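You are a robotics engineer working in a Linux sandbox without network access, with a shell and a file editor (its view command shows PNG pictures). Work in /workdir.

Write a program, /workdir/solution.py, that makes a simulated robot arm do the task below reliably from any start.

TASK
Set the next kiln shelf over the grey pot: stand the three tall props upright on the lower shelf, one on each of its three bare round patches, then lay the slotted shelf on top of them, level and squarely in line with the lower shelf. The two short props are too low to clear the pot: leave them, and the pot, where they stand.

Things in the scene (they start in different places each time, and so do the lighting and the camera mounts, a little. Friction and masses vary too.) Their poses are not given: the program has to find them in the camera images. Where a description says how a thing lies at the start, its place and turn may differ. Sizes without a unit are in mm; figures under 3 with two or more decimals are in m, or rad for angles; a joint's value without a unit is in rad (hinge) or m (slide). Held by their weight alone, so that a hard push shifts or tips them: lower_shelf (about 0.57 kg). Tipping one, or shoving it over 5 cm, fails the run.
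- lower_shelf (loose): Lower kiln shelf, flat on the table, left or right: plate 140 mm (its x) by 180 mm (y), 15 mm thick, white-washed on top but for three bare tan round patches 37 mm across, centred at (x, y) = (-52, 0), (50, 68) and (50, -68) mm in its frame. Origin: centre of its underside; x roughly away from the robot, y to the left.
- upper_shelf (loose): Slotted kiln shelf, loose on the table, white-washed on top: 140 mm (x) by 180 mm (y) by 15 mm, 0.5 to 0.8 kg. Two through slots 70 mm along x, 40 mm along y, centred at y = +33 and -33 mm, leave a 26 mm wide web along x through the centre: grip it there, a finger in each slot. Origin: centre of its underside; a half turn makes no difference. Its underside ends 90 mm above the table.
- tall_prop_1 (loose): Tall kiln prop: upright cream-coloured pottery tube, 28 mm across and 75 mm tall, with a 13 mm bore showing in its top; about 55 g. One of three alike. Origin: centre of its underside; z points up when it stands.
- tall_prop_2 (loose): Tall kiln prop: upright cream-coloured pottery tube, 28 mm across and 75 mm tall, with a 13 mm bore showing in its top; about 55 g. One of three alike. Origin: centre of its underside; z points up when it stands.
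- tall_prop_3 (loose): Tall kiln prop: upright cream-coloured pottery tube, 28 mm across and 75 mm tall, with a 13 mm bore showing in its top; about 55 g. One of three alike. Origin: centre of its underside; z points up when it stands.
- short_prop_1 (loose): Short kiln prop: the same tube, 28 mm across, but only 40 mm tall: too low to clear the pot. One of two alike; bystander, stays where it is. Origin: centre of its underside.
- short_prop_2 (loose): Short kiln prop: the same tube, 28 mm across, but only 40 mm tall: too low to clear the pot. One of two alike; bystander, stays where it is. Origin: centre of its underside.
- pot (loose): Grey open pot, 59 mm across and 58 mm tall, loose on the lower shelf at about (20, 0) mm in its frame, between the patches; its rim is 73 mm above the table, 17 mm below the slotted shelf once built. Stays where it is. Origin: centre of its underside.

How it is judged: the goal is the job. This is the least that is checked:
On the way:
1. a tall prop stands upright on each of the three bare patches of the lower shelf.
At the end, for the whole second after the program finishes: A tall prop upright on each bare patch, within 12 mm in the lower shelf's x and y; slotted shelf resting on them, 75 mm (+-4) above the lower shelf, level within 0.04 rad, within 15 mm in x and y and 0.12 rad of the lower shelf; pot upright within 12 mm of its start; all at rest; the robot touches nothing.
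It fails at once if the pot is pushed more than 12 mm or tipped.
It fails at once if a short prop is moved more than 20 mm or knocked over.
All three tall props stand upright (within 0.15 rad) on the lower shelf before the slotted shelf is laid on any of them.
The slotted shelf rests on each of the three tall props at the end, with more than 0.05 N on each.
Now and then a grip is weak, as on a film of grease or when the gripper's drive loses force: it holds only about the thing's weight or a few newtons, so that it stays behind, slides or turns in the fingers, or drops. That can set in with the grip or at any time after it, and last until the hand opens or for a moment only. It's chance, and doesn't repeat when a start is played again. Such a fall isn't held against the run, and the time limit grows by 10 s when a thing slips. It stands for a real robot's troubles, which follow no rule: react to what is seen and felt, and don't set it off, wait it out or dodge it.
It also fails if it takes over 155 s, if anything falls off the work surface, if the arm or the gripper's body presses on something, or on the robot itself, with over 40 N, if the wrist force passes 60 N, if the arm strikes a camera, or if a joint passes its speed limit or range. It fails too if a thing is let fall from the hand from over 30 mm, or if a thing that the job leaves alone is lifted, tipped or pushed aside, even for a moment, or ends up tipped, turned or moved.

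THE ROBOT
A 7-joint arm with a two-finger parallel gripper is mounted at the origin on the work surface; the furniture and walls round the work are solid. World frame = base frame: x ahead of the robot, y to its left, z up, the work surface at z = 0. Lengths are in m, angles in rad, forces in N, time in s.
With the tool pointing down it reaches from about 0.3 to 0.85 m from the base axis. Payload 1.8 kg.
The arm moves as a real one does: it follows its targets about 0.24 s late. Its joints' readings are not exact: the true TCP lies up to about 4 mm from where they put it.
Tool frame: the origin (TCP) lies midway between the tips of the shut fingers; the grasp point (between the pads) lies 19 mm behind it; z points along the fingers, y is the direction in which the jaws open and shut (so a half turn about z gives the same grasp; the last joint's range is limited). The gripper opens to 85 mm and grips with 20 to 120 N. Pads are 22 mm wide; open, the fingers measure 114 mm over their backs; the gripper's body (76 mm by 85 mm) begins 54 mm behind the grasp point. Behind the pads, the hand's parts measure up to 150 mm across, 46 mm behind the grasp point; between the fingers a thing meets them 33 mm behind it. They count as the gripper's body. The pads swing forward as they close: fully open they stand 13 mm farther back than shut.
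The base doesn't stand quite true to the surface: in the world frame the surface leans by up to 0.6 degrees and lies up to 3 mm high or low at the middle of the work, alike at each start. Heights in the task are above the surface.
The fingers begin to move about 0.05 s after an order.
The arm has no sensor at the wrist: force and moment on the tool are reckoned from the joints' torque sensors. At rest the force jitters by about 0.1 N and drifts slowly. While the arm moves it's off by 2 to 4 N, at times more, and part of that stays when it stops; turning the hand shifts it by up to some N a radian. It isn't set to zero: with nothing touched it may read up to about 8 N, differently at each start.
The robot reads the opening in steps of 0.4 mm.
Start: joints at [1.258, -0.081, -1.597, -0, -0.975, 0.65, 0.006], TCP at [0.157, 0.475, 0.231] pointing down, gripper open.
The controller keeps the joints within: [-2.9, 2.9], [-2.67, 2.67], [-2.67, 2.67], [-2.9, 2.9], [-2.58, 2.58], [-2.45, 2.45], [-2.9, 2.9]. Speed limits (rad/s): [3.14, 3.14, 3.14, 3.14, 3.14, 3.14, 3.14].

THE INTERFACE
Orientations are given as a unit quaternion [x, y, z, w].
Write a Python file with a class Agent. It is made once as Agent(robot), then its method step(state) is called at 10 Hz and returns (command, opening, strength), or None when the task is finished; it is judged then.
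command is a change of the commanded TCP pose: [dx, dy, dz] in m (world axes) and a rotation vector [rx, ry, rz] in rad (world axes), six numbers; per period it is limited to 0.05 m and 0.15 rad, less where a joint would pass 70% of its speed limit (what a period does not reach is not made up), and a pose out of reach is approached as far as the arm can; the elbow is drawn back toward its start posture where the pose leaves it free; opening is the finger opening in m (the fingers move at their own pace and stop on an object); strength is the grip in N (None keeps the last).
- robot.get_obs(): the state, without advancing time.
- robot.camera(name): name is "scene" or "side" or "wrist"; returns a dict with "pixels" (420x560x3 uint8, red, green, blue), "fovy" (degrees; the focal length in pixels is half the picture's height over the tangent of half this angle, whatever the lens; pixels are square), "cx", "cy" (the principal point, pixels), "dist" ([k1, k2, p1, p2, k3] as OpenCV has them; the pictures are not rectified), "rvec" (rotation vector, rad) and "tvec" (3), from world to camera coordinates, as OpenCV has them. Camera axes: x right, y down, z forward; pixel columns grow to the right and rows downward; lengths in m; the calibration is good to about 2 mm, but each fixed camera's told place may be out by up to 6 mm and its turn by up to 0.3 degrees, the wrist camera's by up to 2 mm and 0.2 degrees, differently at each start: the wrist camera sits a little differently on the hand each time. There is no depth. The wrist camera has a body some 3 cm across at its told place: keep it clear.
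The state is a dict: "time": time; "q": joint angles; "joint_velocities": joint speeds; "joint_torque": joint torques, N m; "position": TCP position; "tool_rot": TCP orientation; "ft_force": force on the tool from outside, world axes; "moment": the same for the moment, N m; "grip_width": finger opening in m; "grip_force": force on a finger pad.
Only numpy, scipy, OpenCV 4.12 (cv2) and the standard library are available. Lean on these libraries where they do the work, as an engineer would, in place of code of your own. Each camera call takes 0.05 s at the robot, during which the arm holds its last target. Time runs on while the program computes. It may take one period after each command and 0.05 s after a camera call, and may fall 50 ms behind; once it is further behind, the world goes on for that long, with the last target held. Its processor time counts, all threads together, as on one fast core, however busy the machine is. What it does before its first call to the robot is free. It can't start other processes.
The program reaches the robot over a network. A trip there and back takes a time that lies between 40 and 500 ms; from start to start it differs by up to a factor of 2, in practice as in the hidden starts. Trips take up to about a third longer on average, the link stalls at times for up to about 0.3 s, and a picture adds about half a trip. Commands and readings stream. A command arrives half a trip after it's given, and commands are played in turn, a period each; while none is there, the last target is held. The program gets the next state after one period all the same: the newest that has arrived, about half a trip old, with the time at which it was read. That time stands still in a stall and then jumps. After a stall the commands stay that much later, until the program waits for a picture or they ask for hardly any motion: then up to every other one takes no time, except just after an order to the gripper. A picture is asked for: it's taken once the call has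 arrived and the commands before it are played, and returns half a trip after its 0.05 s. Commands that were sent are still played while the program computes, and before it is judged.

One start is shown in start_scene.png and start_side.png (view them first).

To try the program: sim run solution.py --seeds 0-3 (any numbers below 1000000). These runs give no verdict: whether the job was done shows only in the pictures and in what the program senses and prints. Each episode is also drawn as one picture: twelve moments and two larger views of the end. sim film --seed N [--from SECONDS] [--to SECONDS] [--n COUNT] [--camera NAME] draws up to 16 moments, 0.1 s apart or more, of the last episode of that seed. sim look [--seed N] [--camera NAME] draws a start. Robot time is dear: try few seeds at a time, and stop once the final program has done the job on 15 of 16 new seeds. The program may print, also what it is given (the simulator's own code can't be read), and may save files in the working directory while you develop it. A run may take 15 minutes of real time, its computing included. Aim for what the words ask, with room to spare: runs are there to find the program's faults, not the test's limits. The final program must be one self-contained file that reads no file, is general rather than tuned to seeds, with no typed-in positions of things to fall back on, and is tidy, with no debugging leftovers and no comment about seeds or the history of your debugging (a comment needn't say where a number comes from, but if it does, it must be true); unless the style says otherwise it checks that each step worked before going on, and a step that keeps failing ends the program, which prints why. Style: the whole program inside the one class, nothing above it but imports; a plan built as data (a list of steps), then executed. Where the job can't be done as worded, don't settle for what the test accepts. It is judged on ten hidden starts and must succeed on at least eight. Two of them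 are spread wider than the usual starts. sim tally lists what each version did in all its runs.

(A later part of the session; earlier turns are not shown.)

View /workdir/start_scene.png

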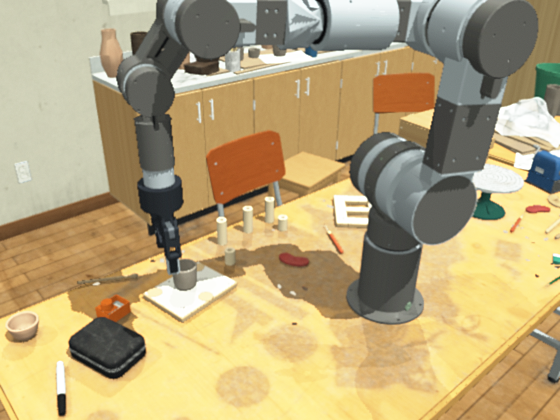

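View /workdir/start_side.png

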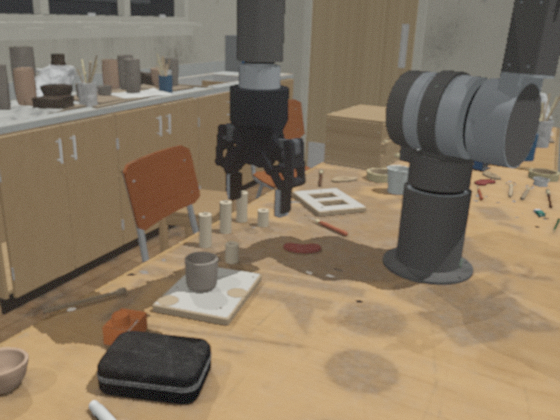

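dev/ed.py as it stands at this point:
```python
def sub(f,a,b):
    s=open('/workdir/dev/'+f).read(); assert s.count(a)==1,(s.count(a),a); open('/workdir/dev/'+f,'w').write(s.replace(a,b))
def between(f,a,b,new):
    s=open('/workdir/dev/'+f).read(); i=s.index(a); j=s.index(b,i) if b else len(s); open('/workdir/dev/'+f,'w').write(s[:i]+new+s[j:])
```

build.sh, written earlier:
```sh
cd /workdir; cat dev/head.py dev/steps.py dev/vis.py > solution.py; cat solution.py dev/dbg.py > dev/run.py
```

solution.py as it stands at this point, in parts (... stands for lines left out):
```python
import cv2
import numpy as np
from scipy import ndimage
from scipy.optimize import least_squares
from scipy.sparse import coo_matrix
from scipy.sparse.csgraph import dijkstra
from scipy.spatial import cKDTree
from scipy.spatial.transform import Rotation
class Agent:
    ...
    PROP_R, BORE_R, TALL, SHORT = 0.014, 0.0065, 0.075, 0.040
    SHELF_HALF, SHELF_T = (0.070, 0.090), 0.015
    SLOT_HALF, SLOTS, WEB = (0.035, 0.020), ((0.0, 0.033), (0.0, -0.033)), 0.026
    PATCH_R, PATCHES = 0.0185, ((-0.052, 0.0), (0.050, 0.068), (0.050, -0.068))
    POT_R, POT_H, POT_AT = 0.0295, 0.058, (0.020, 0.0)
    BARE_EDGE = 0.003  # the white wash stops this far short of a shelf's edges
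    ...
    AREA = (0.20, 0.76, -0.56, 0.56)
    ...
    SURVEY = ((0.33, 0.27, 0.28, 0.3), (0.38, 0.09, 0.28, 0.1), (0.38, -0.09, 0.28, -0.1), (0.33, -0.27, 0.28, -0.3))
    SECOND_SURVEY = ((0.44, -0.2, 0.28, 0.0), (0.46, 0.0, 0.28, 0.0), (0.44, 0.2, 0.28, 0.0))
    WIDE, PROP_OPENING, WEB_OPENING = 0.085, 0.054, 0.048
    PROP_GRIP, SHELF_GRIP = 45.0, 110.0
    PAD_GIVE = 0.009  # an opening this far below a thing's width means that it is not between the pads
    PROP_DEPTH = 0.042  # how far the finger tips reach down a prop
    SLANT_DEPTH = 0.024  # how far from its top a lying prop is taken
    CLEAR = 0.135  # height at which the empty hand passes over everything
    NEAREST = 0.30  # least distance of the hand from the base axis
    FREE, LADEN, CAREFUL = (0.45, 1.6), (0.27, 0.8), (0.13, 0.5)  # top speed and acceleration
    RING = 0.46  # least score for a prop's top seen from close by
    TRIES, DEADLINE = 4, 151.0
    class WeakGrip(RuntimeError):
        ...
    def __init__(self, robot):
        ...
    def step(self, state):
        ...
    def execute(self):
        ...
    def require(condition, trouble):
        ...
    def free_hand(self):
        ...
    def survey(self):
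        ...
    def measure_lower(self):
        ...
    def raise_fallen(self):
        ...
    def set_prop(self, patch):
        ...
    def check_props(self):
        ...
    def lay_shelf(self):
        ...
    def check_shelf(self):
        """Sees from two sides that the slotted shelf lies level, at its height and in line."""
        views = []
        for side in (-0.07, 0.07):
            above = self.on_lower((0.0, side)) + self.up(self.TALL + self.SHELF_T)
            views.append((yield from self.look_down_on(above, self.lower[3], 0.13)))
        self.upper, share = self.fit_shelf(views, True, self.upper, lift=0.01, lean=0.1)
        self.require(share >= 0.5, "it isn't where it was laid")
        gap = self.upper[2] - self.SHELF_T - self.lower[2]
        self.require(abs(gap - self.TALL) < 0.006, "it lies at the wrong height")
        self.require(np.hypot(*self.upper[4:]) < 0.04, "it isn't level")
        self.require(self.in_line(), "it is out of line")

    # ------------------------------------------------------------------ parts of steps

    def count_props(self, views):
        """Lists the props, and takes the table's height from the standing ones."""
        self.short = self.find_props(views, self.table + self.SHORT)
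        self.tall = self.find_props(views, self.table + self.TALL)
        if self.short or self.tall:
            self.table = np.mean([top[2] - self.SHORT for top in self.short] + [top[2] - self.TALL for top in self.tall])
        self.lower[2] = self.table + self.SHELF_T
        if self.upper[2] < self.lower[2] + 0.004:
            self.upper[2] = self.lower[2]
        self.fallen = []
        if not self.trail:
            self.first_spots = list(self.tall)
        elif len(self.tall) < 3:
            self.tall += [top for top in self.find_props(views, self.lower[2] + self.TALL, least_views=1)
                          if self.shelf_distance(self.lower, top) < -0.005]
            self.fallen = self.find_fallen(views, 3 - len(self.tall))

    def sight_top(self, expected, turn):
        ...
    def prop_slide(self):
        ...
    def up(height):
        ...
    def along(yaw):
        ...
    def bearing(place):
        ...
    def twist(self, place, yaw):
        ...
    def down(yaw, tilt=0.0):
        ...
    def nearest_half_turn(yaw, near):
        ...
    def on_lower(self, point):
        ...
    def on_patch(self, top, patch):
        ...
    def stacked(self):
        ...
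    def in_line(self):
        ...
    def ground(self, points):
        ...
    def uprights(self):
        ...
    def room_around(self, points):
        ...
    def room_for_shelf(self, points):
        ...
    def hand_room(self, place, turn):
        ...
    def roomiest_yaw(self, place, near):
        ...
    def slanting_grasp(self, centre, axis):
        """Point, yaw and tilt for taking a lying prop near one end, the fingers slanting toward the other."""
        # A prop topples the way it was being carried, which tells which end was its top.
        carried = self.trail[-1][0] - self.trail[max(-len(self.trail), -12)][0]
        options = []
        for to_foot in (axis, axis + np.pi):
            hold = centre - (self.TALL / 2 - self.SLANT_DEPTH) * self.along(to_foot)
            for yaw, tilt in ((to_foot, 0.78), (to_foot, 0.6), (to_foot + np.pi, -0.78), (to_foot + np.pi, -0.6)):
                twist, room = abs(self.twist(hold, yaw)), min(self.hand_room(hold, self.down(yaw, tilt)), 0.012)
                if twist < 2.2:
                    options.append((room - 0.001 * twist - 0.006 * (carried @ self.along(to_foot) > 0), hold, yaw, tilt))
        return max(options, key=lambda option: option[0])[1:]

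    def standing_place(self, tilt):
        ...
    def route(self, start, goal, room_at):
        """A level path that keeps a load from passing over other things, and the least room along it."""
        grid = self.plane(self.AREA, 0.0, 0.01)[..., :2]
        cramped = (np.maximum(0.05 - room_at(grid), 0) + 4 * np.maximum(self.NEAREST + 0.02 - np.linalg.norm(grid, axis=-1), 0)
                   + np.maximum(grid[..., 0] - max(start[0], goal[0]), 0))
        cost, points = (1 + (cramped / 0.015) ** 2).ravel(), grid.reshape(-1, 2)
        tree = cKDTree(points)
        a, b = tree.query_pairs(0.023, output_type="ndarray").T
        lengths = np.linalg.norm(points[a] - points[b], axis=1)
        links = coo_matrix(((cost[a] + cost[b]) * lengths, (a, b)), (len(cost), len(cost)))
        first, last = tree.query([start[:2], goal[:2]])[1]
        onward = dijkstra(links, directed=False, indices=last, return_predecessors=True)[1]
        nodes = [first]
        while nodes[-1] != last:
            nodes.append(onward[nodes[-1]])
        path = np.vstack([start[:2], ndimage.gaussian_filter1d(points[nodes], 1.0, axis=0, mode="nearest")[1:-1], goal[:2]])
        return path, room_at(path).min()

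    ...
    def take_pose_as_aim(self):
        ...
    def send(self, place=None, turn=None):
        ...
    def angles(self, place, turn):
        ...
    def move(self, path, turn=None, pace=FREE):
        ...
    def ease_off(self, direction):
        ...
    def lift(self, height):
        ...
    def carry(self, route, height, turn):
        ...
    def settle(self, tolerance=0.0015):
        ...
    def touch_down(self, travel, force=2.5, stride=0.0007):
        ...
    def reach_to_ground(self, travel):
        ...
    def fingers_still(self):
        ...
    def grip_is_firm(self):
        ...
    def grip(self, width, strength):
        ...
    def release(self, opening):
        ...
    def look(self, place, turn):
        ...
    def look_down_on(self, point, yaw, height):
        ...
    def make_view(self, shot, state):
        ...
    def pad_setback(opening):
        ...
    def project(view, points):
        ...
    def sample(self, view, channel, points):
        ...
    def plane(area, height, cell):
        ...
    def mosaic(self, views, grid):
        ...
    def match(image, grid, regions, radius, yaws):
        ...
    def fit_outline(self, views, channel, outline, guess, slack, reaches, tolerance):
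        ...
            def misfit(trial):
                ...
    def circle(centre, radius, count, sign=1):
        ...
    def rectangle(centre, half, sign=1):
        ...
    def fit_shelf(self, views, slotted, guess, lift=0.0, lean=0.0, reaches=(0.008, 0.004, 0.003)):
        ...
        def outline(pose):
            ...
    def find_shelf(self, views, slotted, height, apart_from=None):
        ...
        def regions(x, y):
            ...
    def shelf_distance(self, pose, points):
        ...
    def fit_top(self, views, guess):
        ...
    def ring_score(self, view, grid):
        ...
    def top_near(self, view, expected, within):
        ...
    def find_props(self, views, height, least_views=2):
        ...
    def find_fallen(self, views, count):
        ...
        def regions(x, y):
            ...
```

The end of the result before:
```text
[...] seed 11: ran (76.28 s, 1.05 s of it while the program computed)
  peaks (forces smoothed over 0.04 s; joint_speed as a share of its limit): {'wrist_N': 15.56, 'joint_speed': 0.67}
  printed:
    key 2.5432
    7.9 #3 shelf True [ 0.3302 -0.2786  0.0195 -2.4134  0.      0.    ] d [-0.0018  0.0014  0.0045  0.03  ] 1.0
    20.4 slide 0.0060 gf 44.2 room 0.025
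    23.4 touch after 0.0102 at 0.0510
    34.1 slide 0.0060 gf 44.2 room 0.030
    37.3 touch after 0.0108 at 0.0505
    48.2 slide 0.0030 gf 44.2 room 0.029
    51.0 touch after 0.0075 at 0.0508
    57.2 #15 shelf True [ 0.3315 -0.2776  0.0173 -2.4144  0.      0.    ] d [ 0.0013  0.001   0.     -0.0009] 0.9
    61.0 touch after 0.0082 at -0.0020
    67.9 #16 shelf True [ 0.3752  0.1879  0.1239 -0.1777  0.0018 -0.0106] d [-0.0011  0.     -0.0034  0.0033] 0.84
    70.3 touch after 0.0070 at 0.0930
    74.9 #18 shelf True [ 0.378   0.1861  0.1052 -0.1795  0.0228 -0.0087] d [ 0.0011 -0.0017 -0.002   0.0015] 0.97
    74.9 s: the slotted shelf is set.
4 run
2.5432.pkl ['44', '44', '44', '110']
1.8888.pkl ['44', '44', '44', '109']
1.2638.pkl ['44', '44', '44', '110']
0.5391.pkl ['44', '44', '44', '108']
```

```bash
cd /workdir/dev; python3 - <<'E'
from ed import *
sub('steps.py',"""        if self.short or self.tall:
            self.table = np.mean([top[2] - self.SHORT for top in self.short] + [top[2] - self.TALL for top in self.tall])
""","""        feet = [top[2] - self.SHORT for top in self.short] + [top[2] - self.TALL for top in self.tall]
        if feet:
            self.table = np.mean(feet)
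""")
sub('steps.py',"0.006 * (carried @ self.along(to_foot) > 0)","0.006 * inverts")
sub('steps.py',"            for yaw, tilt in ((to_foot","            inverts = carried @ self.along(to_foot) > 0\n            for yaw, tilt in ((to_foot")
between('steps.py',"        cramped = (","        cost, points","""        near_base = np.maximum(self.NEAREST + 0.02 - np.linalg.norm(grid, axis=-1), 0)
        toward_edge = np.maximum(grid[..., 0] - max(start[0], goal[0]), 0)
        cramped = np.maximum(0.05 - room_at(grid), 0) + 4 * near_base + toward_edge
""")
sub('steps.py',"""        path = np.vstack([start[:2], ndimage.gaussian_filter1d(points[nodes], 1.0, axis=0, mode="nearest")[1:-1], goal[:2]])""","""        smooth = ndimage.gaussian_filter1d(points[nodes], 1.0, axis=0, mode="nearest")
        path = np.vstack([start[:2], smooth[1:-1], goal[:2]])""")
sub('steps.py',"# A prop topples the way it was being carried, which tells which end was its top.","# Both ends look alike; a prop is taken to have toppled the way it was being carried.")
sub('steps.py',""""it is out of line")
""",""""it is out of line")
        print(f"Measured: gap {1000 * gap:.0f} mm, tilt {np.hypot(*self.upper[4:]):.3f} rad, "
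              f"{1000 * np.linalg.norm(self.upper[:2] - self.lower[:2]):.0f} mm off centre.")
""")
E
cd ..; sh dev/build.sh; awk 'length>120' solution.py; sim run solution.py --seeds 100-107;  sim run solution.py --seeds 108-115
```

```text
seed 100: ran (82.12 s, 0.97 s of it while the program computed)
  peaks (forces smoothed over 0.04 s; joint_speed as a share of its limit): {'wrist_N': 13.6, 'joint_speed': 0.51}
  printed:
    Measured: gap 73 mm, tilt 0.018 rad, 3 mm off centre.
    80.7 s: the slotted shelf is set.
seed 101: ran (78.99 s, 1.09 s of it while the program computed)
  peaks (forces smoothed over 0.04 s; joint_speed as a share of its limit): {'wrist_N': 14.12, 'joint_speed': 0.51}
  printed:
    Measured: gap 73 mm, tilt 0.023 rad, 2 mm off centre.
    77.6 s: the slotted shelf is set.
seed 102: ran (77.65 s, 1.02 s of it while the program computed)
  peaks (forces smoothed over 0.04 s; joint_speed as a share of its limit): {'wrist_N': 13.33, 'joint_speed': 0.66}
  printed:
    Measured: gap 74 mm, tilt 0.012 rad, 2 mm off centre.
    76.2 s: the slotted shelf is set.
seed 103: ran (86.46 s, 0.98 s of it while the program computed)
  peaks (forces smoothed over 0.04 s; joint_speed as a share of its limit): {'wrist_N': 16.67, 'joint_speed': 0.68}
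  printed:
    Measured: gap 72 mm, tilt 0.017 rad, 1 mm off centre.
    85.1 s: the slotted shelf is set.
seed 104: ran (79.1 s, 1.01 s of it while the program computed)
  peaks (forces smoothed over 0.04 s; joint_speed as a share of its limit): {'wrist_N': 16.16, 'joint_speed': 0.52}
  printed:
    Measured: gap 73 mm, tilt 0.015 rad, 2 mm off centre.
    77.7 s: the slotted shelf is set.
seed 105: ran (81.05 s, 0.99 s of it while the program computed)
  peaks (forces smoothed over 0.04 s; joint_speed as a share of its limit): {'wrist_N': 17.24, 'joint_speed': 0.59}
  printed:
    Measured: gap 74 mm, tilt 0.011 rad, 2 mm off centre.
    79.7 s: the slotted shelf is set.
seed 106: ran (78.22 s, 0.95 s of it while the program computed)
  peaks (forces smoothed over 0.04 s; joint_speed as a share of its limit): {'wrist_N': 17.74, 'joint_speed': 0.55}
  printed:
    Measured: gap 72 mm, tilt 0.007 rad, 1 mm off centre.
    76.8 s: the slotted shelf is set.
seed 107: ran (81.08 s, 1.01 s of it while the program computed)
  peaks (forces smoothed over 0.04 s; joint_speed as a share of its limit): {'wrist_N': 20.26, 'joint_speed': 0.56}
  printed:
    Measured: gap 74 mm, tilt 0.013 rad, 2 mm off centre.
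    79.7 s: the slotted shelf is set.
seed 100 drawn, picture: /workdir/pics/film_41_100.png
seed 101 drawn, picture: /workdir/pics/film_41_101.png
seed 102 drawn, picture: /workdir/pics/film_41_102.png
seed 103 drawn, picture: /workdir/pics/film_41_103.png
seed 104 drawn, picture: /workdir/pics/film_41_104.png
seed 105 drawn, picture: /workdir/pics/film_41_105.png
seed 106 drawn, picture: /workdir/pics/film_41_106.png
seed 107 drawn, picture: /workdir/pics/film_41_107.png
8 run
seed 108: ran (79.67 s, 0.84 s of it while the program computed)
  peaks (forces smoothed over 0.04 s; joint_speed as a share of its limit): {'wrist_N': 19.33, 'joint_speed': 0.66}
  printed:
    Measured: gap 74 mm, tilt 0.015 rad, 2 mm off centre.
    78.2 s: the slotted shelf is set.
seed 109: ran (80.85 s, 0.88 s of it while the program computed)
  peaks (forces smoothed over 0.04 s; joint_speed as a share of its limit): {'wrist_N': 15.26, 'joint_speed': 0.69}
  printed:
    Measured: gap 73 mm, tilt 0.017 rad, 2 mm off centre.
    79.4 s: the slotted shelf is set.
seed 110: ran (77.85 s, 0.61 s of it while the program computed)
  peaks (forces smoothed over 0.04 s; joint_speed as a share of its limit): {'wrist_N': 17.85, 'joint_speed': 0.53}
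  printed:
    Measured: gap 73 mm, tilt 0.015 rad, 2 mm off centre.
    76.5 s: the slotted shelf is set.
seed 111: ran (73.33 s, 0.79 s of it while the program computed)
  peaks (forces smoothed over 0.04 s; joint_speed as a share of its limit): {'wrist_N': 18.79, 'joint_speed': 0.57}
  printed:
    Measured: gap 73 mm, tilt 0.007 rad, 2 mm off centre.
    72.0 s: the slotted shelf is set.
seed 112: ran (78.38 s, 0.78 s of it while the program computed)
  peaks (forces smoothed over 0.04 s; joint_speed as a share of its limit): {'wrist_N': 16.82, 'joint_speed': 0.62}
  printed:
    Measured: gap 74 mm, tilt 0.024 rad, 2 mm off centre.
    77.0 s: the slotted shelf is set.
seed 113: ran (78.21 s, 1.02 s of it while the program computed)
  peaks (forces smoothed over 0.04 s; joint_speed as a share of its limit): {'wrist_N': 16.36, 'joint_speed': 0.54}
  printed:
    Measured: gap 74 mm, tilt 0.015 rad, 2 mm off centre.
    76.8 s: the slotted shelf is set.
seed 114: ran (76.73 s, 0.6 s of it while the program computed)
  peaks (forces smoothed over 0.04 s; joint_speed as a share of its limit): {'wrist_N': 17.6, 'joint_speed': 0.69}
  printed:
    Measured: gap 73 mm, tilt 0.017 rad, 1 mm off centre.
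    75.4 s: the slotted shelf is set.
seed 115: ran (78.1 s, 1.01 s of it while the program computed)
  peaks (forces smoothed over 0.04 s; joint_speed as a share of its limit): {'wrist_N': 14.64, 'joint_speed': 0.51}
  printed:
    Measured: gap 73 mm, tilt 0.012 rad, 2 mm off centre.
    76.7 s: the slotted shelf is set.
seed 108 drawn, picture: /workdir/pics/film_49_108.png
seed 109 drawn, picture: /workdir/pics/film_49_109.png
seed 110 drawn, picture: /workdir/pics/film_49_110.png
seed 111 drawn, picture: /workdir/pics/film_49_111.png
seed 112 drawn, picture: /workdir/pics/film_49_112.png
seed 113 drawn, picture: /workdir/pics/film_49_113.png
seed 114 drawn, picture: /workdir/pics/film_49_114.png
seed 115 drawn, picture: /workdir/pics/film_49_115.png
8 run
```

```bash
cd /workdir; python3 -c "
import cv2,numpy as np,glob
F=[cv2.imread(glob.glob(f'pics/film_*_{s}.png')[0]) for s in range(100,116)]
g=lambda I,n:np.vstack([np.hstack(I[i:i+n]) for i in range(0,len(I),n)])
cv2.imwrite('m.png',g([cv2.resize(f[800:1070,690:1060],None,fx=1.3,fy=1.3) for f in F],4))
cv2.imwrite('m2.png',g([cv2.resize(np.vstack([f[80:185,60:215],f[530:635,960:1115]]),None,fx=2.4,fy=2.4,interpolation=cv2.INTER_CUBIC) for f in F],4))"; sim tally; grep -n -i -E "seed|pickle|open\(" solution.py
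```

View /workdir/m.png

View /workdir/m2.png

```text
version 1, dev/p0.py: 1 runs, on seeds 0; peak wrist force 0 N, highest fall 0 mm, largest shift of a thing to be left alone 0 mm
version 2, dev/p1.py: 4 runs, on seeds 0-3; peak wrist force 2 N, highest fall 0 mm, largest shift of a thing to be left alone 0 mm
version 3, dev/p2.py: 6 runs, on seeds 0-5; peak wrist force 2 N, highest fall 0 mm, largest shift of a thing to be left alone 0 mm
version 4, dev/p3.py: 1 runs, on seeds 0; peak wrist force 37 N, highest fall 0 mm, largest shift of a thing to be left alone 0 mm
version 5, dev/run.py: 2 runs, on seeds 0-1; peak wrist force 21 N, highest fall 0 mm, largest shift of a thing to be left alone 0 mm
version 6, dev/run.py: 6 runs, on seeds 2-7; peak wrist force 19 N, highest fall 0 mm, largest shift of a thing to be left alone 0 mm
version 7, dev/rund.py: 3 runs, on seeds 0-2; peak wrist force 20 N, highest fall 75 mm, largest shift of a thing to be left alone 0 mm
version 8, dev/rund.py: 5 runs, on seeds 3-7; peak wrist force 20 N, highest fall 34 mm, largest shift of a thing to be left alone 2 mm
version 9, dev/rund.py: 1 runs, on seeds 4; peak wrist force 23 N, highest fall 12 mm, largest shift of a thing to be left alone 0 mm
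version 10, dev/run.py: 4 runs, on seeds 8-11; peak wrist force 21 N, highest fall 0 mm, largest shift of a thing to be left alone 0 mm
version 11, solution.py as it stands: 16 runs, on seeds 100-115; peak wrist force 20 N, highest fall 0 mm, largest shift of a thing to be left alone 0 mm
```

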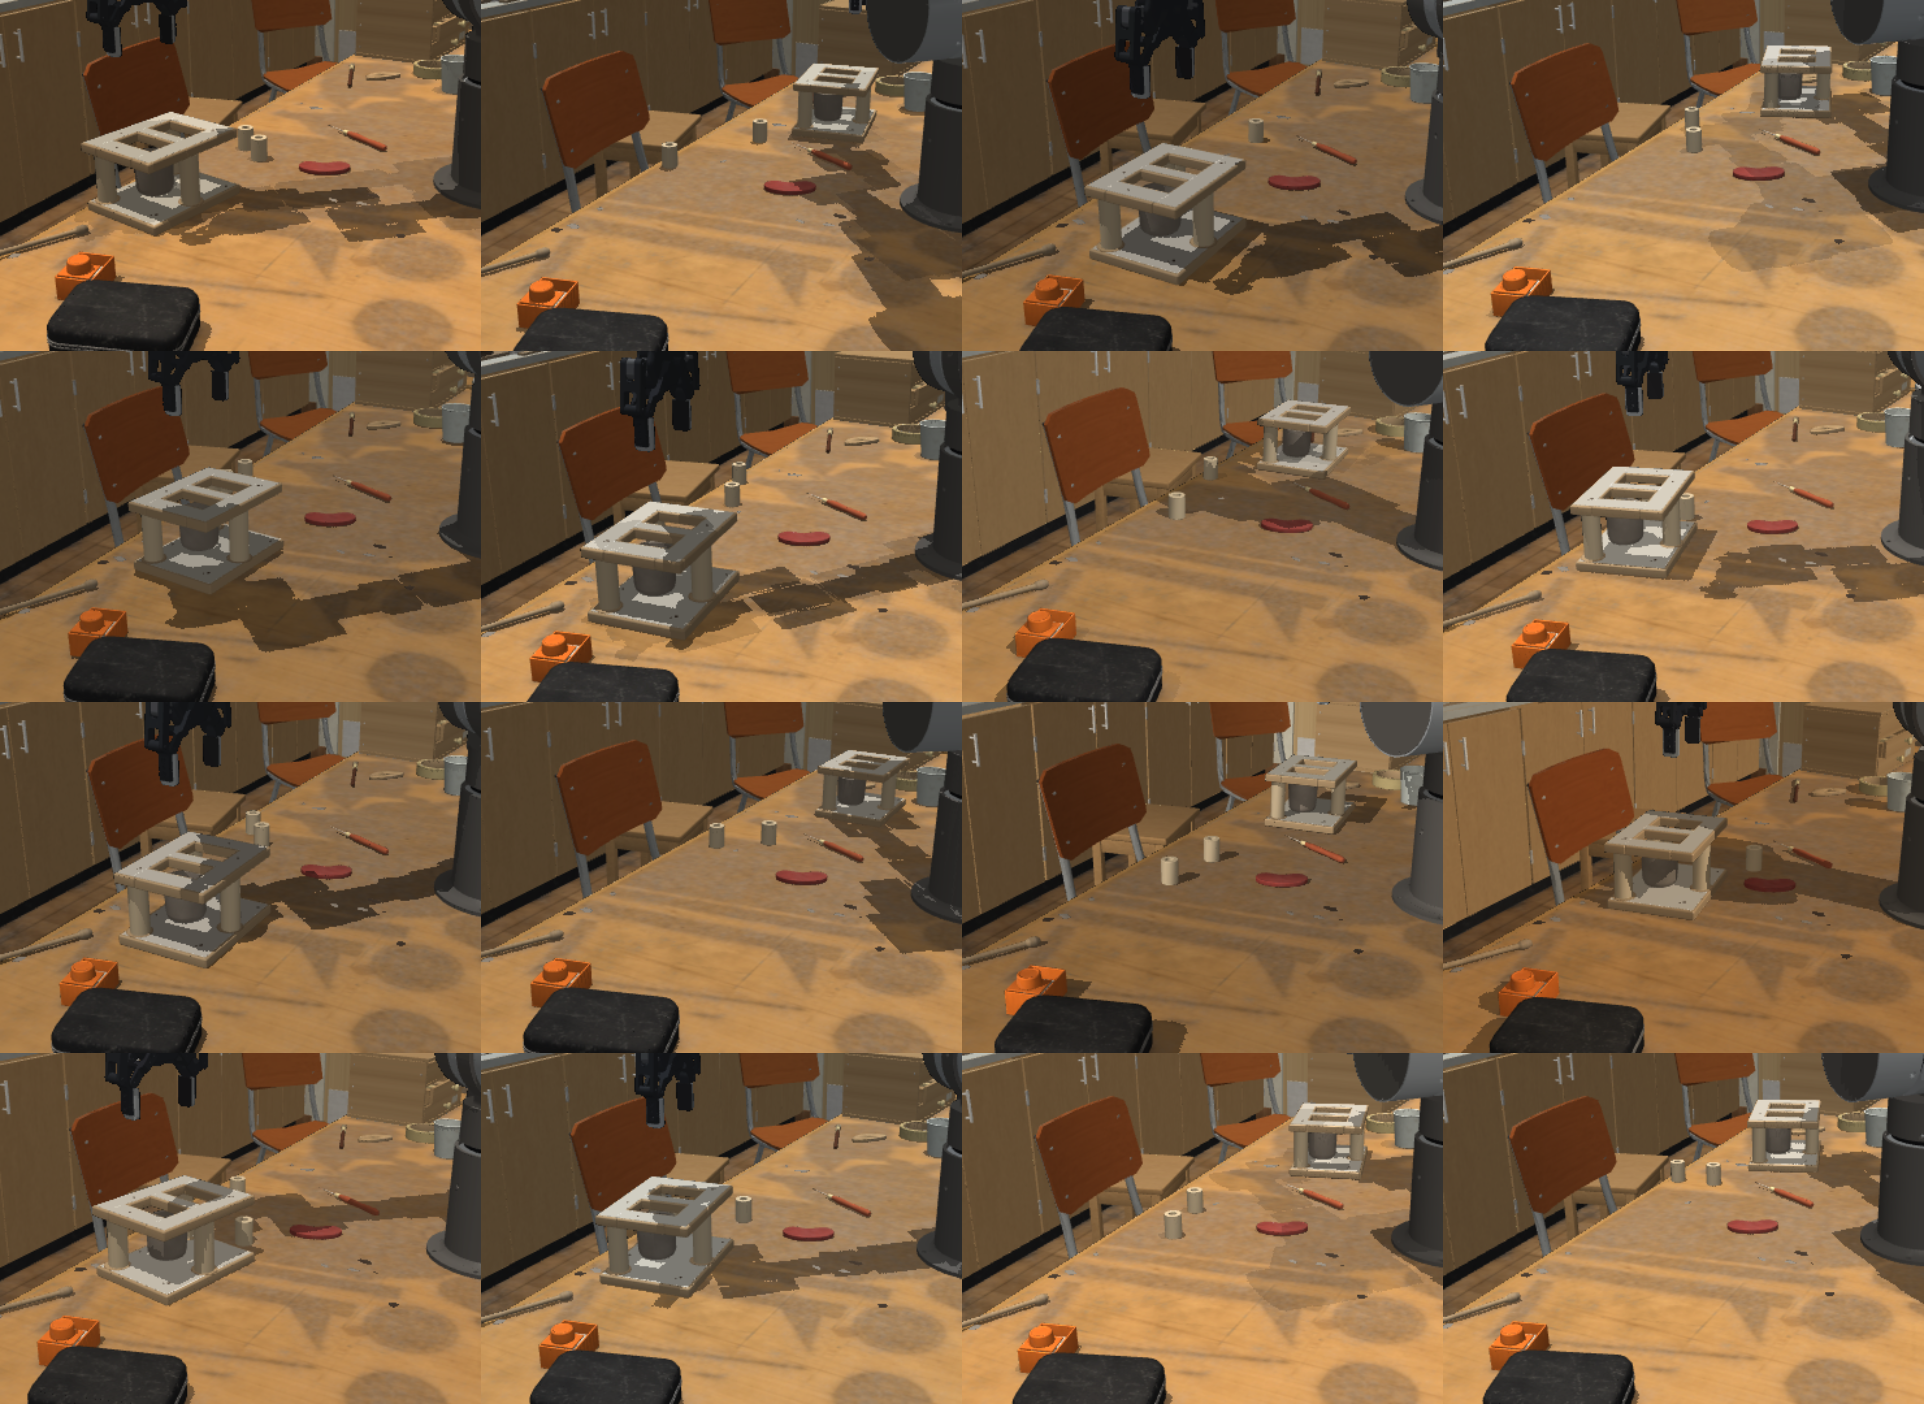

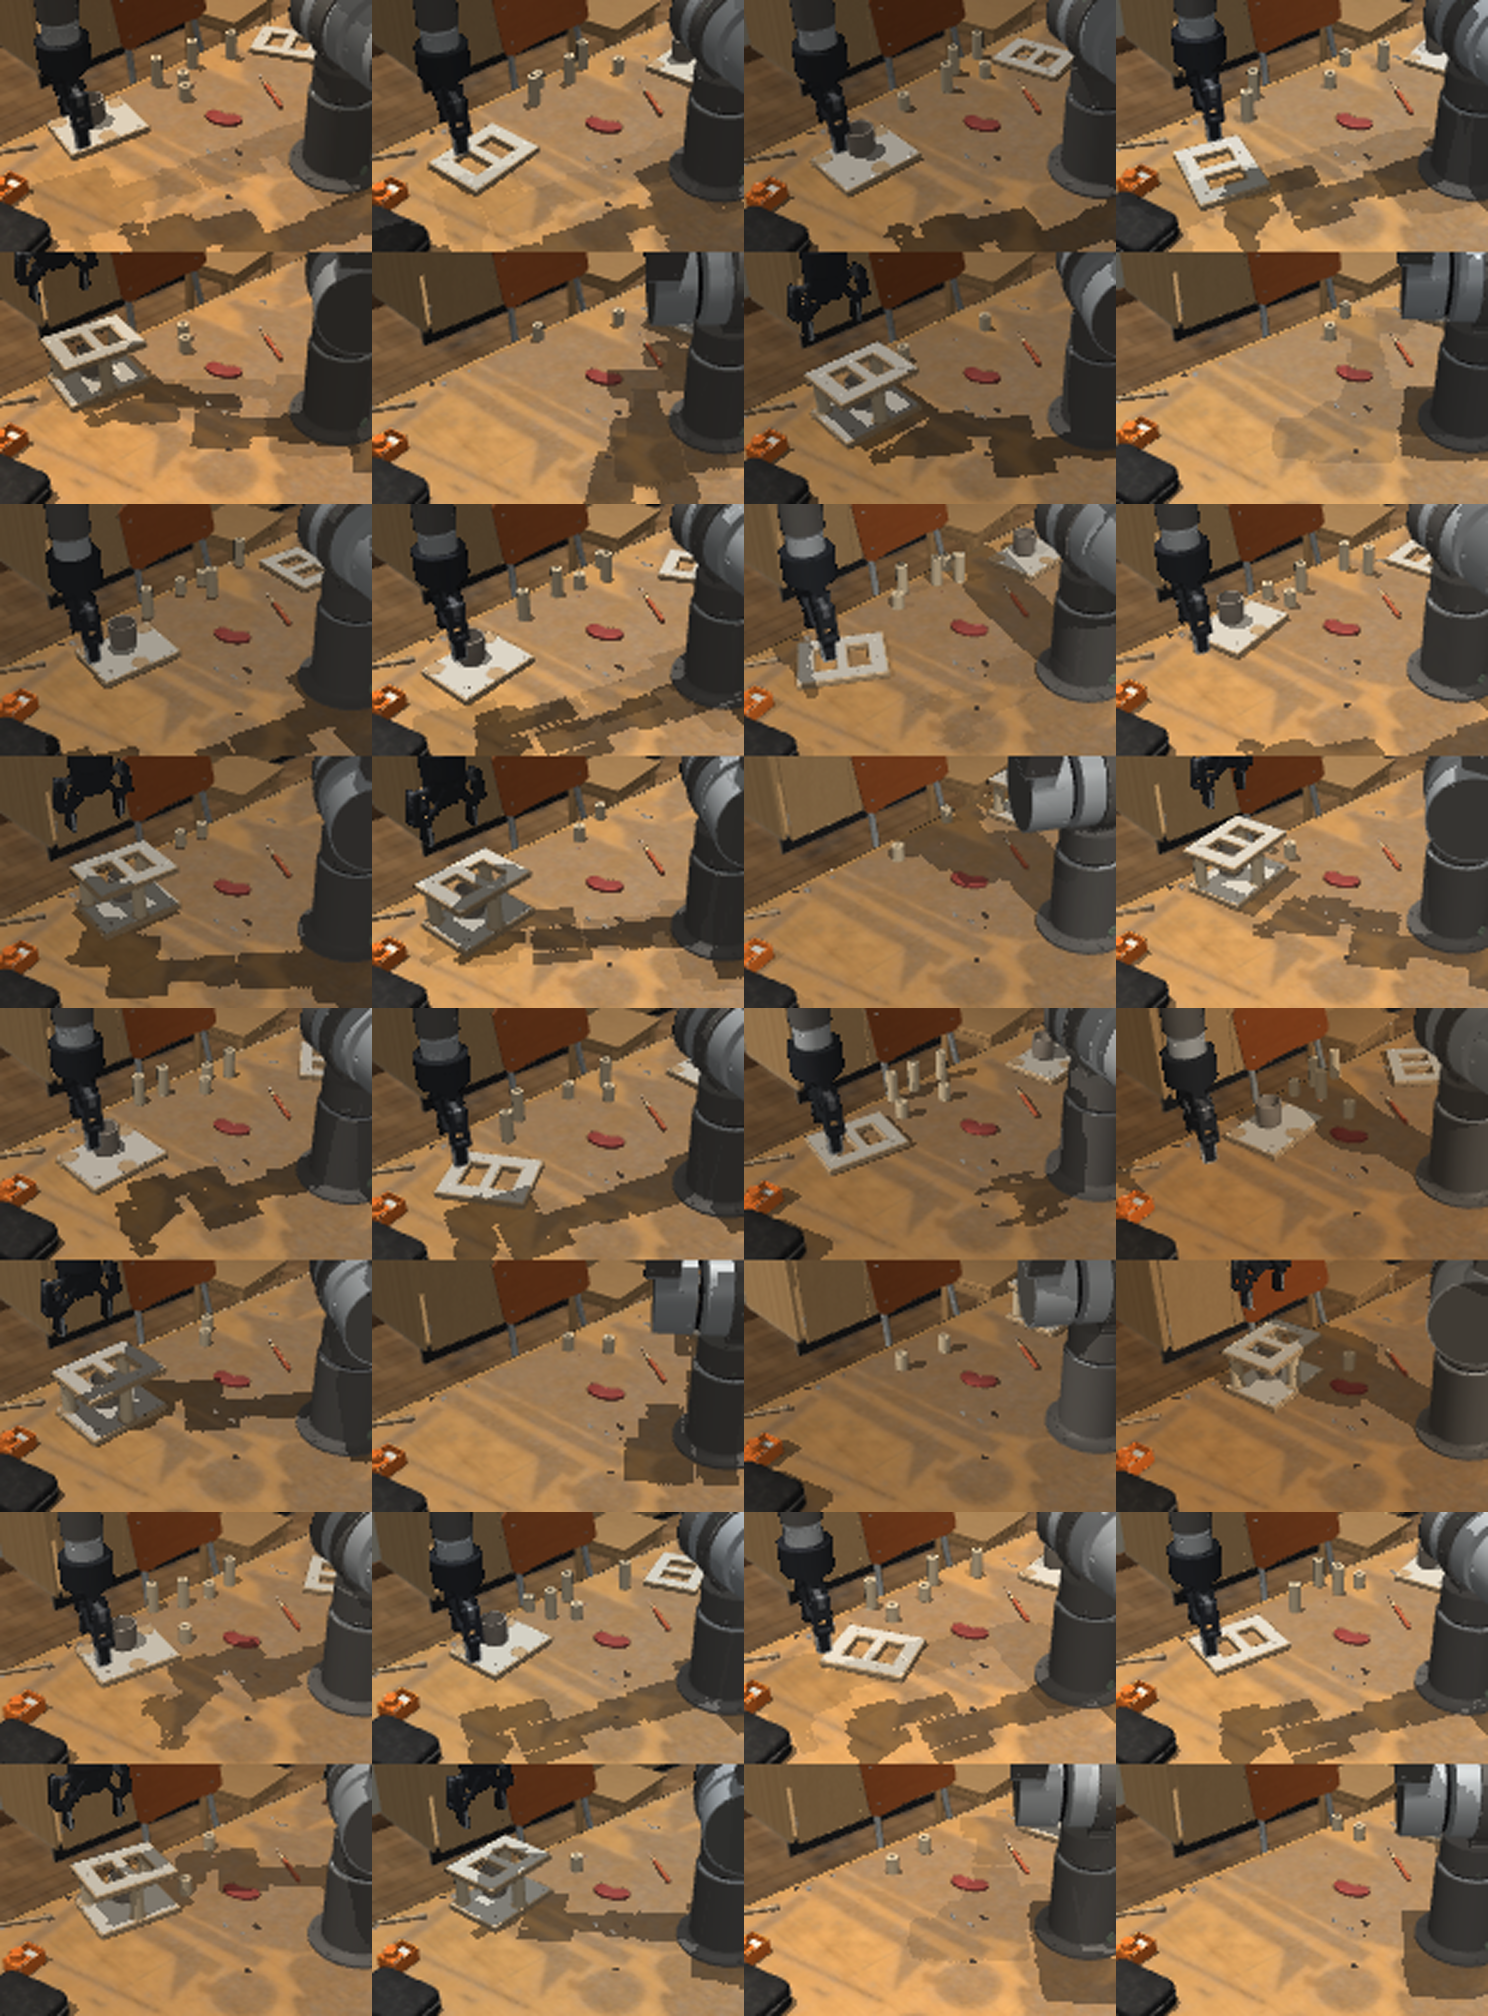

